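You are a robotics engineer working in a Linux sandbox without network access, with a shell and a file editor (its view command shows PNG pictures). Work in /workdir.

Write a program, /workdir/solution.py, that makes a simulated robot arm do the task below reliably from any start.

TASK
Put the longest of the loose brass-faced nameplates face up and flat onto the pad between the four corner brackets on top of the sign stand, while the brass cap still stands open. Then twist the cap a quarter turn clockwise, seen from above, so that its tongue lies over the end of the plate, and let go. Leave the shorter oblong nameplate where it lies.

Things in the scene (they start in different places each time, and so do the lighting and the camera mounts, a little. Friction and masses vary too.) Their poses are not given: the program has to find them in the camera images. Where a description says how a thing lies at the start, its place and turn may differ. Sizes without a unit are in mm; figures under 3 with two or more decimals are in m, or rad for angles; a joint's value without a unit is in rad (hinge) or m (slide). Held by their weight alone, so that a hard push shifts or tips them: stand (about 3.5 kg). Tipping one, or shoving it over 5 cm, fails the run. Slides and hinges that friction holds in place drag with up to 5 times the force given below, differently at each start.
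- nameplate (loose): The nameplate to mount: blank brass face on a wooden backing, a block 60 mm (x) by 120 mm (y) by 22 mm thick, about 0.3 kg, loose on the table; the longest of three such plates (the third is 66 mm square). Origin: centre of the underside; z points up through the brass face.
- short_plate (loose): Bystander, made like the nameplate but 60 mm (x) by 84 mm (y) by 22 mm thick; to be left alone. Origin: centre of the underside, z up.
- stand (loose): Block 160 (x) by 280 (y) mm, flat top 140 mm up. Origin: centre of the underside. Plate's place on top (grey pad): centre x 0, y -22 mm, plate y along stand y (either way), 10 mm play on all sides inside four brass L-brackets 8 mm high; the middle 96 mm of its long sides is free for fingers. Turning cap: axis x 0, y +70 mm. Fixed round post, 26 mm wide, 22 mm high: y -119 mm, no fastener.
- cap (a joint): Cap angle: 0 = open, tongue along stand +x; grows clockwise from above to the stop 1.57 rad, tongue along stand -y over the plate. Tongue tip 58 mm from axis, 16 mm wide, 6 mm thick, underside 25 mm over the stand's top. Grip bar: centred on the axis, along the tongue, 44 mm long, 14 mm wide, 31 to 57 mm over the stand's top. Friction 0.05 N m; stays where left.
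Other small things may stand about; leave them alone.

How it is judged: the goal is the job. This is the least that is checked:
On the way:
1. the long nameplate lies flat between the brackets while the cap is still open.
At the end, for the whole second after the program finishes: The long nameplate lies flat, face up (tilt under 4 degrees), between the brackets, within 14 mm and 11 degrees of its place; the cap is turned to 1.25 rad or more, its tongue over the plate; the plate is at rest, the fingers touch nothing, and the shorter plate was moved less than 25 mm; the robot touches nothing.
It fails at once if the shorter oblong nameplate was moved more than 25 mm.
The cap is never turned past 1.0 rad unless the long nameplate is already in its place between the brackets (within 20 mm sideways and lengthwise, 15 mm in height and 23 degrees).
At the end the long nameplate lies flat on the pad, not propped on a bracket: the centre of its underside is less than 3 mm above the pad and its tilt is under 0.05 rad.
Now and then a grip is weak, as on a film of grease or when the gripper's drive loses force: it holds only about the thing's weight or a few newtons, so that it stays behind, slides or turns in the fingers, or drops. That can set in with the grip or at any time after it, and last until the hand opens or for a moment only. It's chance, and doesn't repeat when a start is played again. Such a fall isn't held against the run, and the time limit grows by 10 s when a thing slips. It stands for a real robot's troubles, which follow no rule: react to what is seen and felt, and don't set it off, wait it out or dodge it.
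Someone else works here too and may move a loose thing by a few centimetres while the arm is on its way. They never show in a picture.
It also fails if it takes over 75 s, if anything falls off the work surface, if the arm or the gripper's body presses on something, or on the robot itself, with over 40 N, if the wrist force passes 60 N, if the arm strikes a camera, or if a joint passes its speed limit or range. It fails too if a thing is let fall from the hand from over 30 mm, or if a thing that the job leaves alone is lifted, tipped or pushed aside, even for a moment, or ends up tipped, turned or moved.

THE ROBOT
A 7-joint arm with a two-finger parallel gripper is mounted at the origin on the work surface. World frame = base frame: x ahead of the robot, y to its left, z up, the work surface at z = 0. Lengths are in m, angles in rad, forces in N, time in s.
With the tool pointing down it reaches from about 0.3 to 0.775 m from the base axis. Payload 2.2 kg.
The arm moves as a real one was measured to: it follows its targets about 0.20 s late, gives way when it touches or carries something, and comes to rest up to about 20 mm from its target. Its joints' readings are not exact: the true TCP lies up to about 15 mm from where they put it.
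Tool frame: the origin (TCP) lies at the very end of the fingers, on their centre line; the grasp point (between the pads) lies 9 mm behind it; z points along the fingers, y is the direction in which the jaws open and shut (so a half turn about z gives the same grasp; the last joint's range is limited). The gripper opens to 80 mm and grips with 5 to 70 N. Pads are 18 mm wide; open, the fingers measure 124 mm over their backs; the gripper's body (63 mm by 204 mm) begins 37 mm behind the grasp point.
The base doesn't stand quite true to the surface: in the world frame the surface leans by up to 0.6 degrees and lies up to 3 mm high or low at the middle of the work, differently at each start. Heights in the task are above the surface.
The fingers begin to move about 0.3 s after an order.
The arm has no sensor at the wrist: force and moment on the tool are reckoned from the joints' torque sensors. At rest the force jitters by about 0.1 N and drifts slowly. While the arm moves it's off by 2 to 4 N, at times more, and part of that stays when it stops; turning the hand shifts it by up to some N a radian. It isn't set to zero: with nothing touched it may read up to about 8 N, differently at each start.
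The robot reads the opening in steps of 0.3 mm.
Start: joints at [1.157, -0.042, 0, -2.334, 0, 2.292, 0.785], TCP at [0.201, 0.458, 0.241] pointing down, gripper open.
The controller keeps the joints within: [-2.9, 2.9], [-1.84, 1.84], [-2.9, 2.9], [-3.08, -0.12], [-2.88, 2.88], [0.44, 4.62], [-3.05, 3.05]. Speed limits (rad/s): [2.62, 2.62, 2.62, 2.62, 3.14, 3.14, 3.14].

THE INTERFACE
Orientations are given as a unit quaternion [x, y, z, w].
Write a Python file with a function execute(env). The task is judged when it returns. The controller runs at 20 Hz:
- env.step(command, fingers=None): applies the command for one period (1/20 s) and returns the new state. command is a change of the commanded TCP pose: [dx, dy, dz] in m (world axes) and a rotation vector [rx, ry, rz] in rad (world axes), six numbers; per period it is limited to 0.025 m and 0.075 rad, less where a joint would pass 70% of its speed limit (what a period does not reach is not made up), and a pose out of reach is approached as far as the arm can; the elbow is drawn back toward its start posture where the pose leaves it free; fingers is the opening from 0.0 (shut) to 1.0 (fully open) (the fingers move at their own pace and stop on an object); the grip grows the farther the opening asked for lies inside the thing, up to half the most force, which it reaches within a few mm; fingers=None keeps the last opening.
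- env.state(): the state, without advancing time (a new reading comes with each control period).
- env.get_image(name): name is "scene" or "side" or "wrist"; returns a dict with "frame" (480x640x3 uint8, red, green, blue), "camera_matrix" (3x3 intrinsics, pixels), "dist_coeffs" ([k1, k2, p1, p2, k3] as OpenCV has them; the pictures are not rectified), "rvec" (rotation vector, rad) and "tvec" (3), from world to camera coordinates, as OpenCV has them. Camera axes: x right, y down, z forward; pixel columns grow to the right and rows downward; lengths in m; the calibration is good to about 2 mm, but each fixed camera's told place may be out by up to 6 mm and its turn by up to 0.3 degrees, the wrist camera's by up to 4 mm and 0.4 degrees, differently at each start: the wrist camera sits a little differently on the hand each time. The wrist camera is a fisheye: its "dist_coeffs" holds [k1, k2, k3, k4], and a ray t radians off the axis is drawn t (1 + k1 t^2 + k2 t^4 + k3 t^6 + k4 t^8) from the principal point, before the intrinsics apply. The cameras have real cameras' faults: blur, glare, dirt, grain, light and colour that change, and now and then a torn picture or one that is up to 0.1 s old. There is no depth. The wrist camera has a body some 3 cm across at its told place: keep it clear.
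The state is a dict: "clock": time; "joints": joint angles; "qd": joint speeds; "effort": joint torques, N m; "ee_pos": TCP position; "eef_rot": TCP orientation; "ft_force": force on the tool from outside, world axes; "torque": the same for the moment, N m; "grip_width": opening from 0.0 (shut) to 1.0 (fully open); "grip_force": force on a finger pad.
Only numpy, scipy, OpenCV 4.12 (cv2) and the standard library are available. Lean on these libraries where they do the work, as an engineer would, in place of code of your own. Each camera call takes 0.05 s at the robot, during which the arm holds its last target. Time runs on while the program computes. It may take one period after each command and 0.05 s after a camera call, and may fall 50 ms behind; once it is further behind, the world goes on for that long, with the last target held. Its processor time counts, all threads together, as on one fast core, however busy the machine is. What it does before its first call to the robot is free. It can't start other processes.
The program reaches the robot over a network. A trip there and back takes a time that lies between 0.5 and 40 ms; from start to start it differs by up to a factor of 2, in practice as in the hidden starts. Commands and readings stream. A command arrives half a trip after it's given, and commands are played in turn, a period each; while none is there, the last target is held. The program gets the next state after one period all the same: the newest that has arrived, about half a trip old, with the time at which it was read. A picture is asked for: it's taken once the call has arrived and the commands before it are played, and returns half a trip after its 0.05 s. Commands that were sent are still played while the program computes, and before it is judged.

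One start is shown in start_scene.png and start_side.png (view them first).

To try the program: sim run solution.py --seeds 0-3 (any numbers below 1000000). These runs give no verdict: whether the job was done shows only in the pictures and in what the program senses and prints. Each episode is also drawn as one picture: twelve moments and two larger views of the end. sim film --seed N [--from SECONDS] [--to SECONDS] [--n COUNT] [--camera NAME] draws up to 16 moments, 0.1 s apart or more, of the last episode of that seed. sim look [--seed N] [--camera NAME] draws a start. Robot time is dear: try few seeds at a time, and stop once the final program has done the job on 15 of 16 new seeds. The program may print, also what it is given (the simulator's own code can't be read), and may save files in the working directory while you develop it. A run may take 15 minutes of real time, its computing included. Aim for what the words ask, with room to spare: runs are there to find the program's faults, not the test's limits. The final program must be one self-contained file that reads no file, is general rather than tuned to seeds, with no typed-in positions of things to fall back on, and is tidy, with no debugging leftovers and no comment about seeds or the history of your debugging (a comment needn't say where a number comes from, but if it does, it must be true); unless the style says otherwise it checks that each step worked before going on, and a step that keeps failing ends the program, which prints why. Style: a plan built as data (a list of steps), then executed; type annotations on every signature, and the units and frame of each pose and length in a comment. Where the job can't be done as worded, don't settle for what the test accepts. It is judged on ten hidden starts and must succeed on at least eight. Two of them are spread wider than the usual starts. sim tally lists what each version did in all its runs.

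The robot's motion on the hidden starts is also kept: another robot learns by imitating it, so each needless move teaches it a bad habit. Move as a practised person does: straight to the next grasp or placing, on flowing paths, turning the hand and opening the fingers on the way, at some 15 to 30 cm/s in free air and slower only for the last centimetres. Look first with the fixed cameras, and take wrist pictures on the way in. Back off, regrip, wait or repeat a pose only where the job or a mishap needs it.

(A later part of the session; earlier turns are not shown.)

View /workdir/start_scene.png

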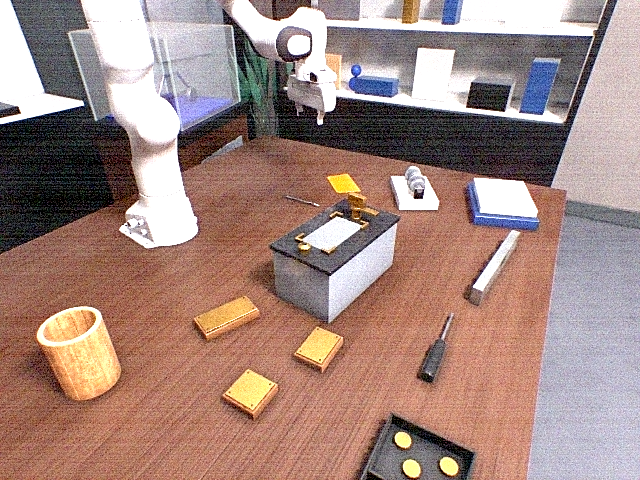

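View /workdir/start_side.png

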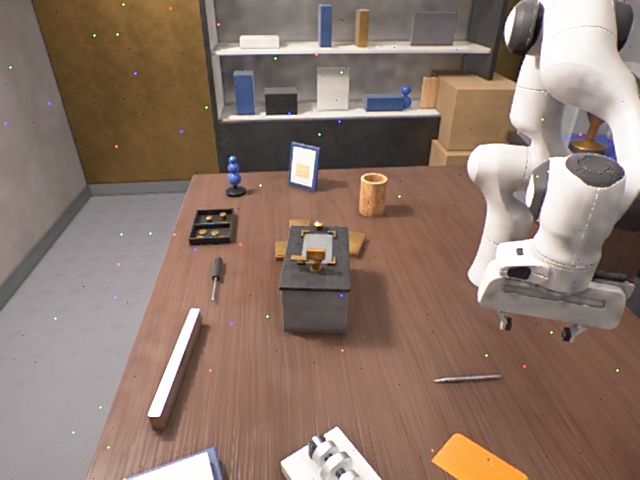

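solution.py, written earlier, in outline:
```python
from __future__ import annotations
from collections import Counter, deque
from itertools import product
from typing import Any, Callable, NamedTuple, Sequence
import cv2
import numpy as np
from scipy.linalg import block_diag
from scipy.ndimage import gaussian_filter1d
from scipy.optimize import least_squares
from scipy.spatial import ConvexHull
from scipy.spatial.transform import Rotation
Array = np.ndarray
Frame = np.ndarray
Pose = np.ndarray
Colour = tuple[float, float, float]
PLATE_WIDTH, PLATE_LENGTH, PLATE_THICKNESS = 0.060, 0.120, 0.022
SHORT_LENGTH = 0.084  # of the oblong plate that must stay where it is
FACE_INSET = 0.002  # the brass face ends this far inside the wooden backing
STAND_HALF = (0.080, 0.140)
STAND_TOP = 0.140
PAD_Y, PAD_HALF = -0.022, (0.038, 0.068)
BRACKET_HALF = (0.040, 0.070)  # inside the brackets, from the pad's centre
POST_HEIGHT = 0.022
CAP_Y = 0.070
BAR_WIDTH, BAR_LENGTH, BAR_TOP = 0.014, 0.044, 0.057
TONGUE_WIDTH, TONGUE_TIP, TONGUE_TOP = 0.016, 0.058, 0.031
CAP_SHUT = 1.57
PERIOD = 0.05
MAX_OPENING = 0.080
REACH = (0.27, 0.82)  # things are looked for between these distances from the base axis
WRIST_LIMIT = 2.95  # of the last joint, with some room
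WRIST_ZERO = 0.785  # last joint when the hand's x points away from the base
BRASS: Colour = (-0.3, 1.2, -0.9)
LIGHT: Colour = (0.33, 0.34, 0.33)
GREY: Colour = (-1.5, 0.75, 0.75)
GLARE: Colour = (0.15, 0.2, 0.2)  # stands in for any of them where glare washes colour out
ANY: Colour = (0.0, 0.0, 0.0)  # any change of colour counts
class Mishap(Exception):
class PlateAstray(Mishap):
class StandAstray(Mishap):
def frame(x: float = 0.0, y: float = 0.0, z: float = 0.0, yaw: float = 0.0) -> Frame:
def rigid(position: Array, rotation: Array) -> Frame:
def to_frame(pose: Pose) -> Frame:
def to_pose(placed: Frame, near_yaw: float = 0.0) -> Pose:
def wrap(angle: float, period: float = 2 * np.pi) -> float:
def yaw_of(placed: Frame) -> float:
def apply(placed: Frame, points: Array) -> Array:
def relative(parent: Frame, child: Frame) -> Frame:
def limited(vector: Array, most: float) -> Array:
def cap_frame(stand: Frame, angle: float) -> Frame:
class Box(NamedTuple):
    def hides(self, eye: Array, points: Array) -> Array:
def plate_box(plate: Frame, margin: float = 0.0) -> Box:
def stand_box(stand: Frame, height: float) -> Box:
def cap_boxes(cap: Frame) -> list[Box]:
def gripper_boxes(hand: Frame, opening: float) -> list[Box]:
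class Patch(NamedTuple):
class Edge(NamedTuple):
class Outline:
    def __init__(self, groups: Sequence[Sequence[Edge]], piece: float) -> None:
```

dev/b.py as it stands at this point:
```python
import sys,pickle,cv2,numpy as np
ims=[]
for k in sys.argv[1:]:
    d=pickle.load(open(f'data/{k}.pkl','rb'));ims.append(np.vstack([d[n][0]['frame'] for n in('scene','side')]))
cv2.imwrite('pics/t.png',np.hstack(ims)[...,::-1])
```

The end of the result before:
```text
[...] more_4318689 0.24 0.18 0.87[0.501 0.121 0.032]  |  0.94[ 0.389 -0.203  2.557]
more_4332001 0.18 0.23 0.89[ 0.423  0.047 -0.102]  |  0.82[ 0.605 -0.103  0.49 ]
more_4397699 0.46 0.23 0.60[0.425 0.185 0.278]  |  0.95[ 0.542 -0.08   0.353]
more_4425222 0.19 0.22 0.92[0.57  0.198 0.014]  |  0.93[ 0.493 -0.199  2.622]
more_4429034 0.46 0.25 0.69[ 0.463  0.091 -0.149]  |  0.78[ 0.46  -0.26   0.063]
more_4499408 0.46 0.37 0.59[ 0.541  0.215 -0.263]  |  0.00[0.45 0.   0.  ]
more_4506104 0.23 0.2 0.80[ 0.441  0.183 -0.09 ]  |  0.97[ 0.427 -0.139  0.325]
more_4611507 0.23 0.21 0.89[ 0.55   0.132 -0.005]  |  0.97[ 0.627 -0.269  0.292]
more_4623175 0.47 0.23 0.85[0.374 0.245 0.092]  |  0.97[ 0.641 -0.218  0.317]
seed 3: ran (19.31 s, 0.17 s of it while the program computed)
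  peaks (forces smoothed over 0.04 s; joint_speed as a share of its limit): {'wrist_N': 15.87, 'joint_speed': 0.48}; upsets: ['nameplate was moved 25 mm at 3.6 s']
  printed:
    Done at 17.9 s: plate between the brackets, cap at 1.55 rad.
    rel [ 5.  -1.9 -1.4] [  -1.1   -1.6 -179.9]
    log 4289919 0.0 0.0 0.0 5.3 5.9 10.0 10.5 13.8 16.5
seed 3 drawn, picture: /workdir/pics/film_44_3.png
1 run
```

View /workdir/pics/film_44_3.png

```bash
cd /workdir; cat > dev/show.py <<'E'
import sys,pickle,numpy as np,cv2
sys.path.insert(0,'.')
from solution import *
np.set_printoptions(precision=1,suppress=True,linewidth=220,floatmode='fixed')
log,ims,ev=pickle.load(open(f'data/run_{sys.argv[1]}.pkl','rb'))
t0,t1=(float(sys.argv[2]),float(sys.argv[3])) if len(sys.argv)>3 else (0,99);every=int(sys.argv[4]) if len(sys.argv)>4 else 2
U=np.r_[1e3,1e3,1e3,[57.3]*3];rows=[];prev=None
for i,(ph,st,ref,tg,b,e,f) in enumerate(log):
    p=to_pose(rigid(st['ee_pos'],Rotation.from_quat(st['eef_rot']).as_matrix()*(1,-1,-1)),ref[5])
    v=0 if prev is None else np.linalg.norm(p[:3]-prev[0][:3])/max(st['clock']-prev[1],1e-3);prev=p,st['clock']
    if i%every==0: rows.append((st['clock'],f"{ph[:12]:12} {p*U} v={v:.2f} e{(e*U)[[0,1,2,5]]} b{(b*U)[:3]} F{st['ft_force']} Mz={st['torque'][2]:.2f} w={st['grip_width']*80:.1f} g={st['grip_force']:.0f}"))
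rows+=[(e[0],e[1]+(str(e[2]*U) if len(e)>2 else '')) for e in ev]
for t,s in sorted(rows,key=lambda r:r[0]):
    if t0<=t<=t1: print(f'{t:.2f}',s)
W=[m for m in ims if m[0]=='wrist' and m[3] and t0<=m[3]['clock']<=t1];out=[]
for i in sorted(set(np.linspace(0,len(W)-1,min(len(W),16)).astype(int))):
    n,im,ph,j=W[i];v=View(im,True);fr=im['frame'].copy();nx=[m for m in ims if m[3] and m[3]['clock']>j['clock']];j2=nx[0][3] if nx else j
    hand=v.camera@np.linalg.inv(j['mount']);pl=hand@j2['held'] if j2['held'] is not None and j['held'] is not None else j2['plate']
    for o,P,c in ((STAND.outline,j2['stand'],(255,0,0)),(PLATE.outline,pl,(0,0,255)),(CAP,None if j2['stand'] is None else cap_frame(j2['stand'],j2['cap']),(0,255,0))):
        if P is not None:
            for q in v.pixels(apply(P,o.points[:,2])).clip(-99,999): cv2.circle(fr,tuple(q.astype(int)),1,c,-1)
    fr=np.ascontiguousarray(fr[:400,80:570]);cv2.putText(fr,f"{j['clock']:.1f} {ph}",(5,390),0,.6,(255,0,255),2);out.append(fr)
if out:
    out+=[out[0]*0]*(-len(out)%4)
    cv2.imwrite('pics/t.png',np.vstack([np.hstack(out[i:i+4]) for i in range(0,len(out),4)])[...,::-1])
E
python3 dev/show.py 4289919 0.5 99 2
```

View /workdir/pics/t.png

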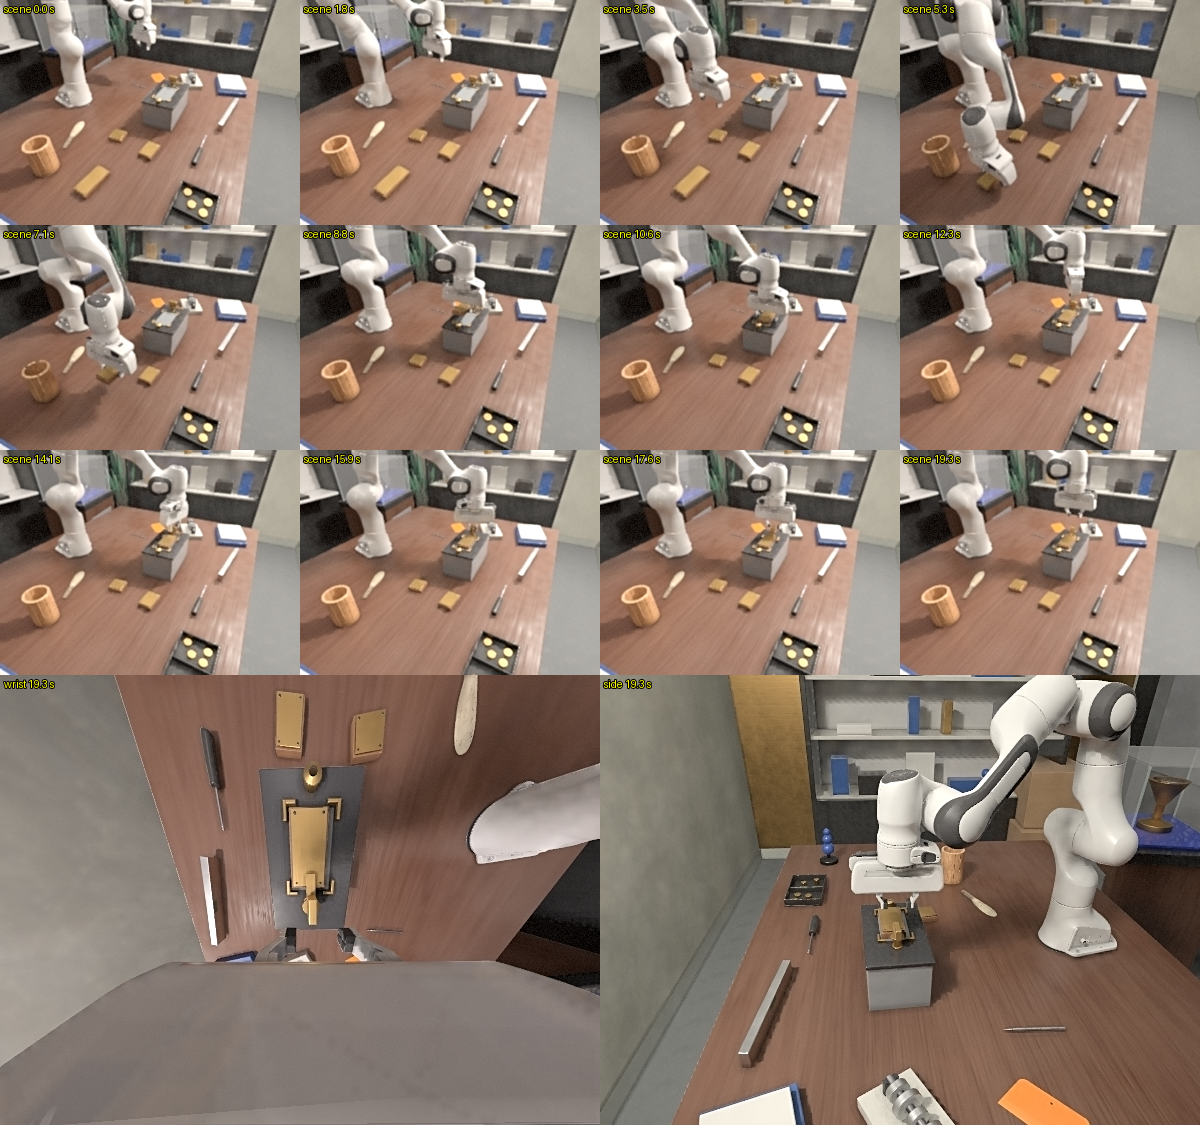

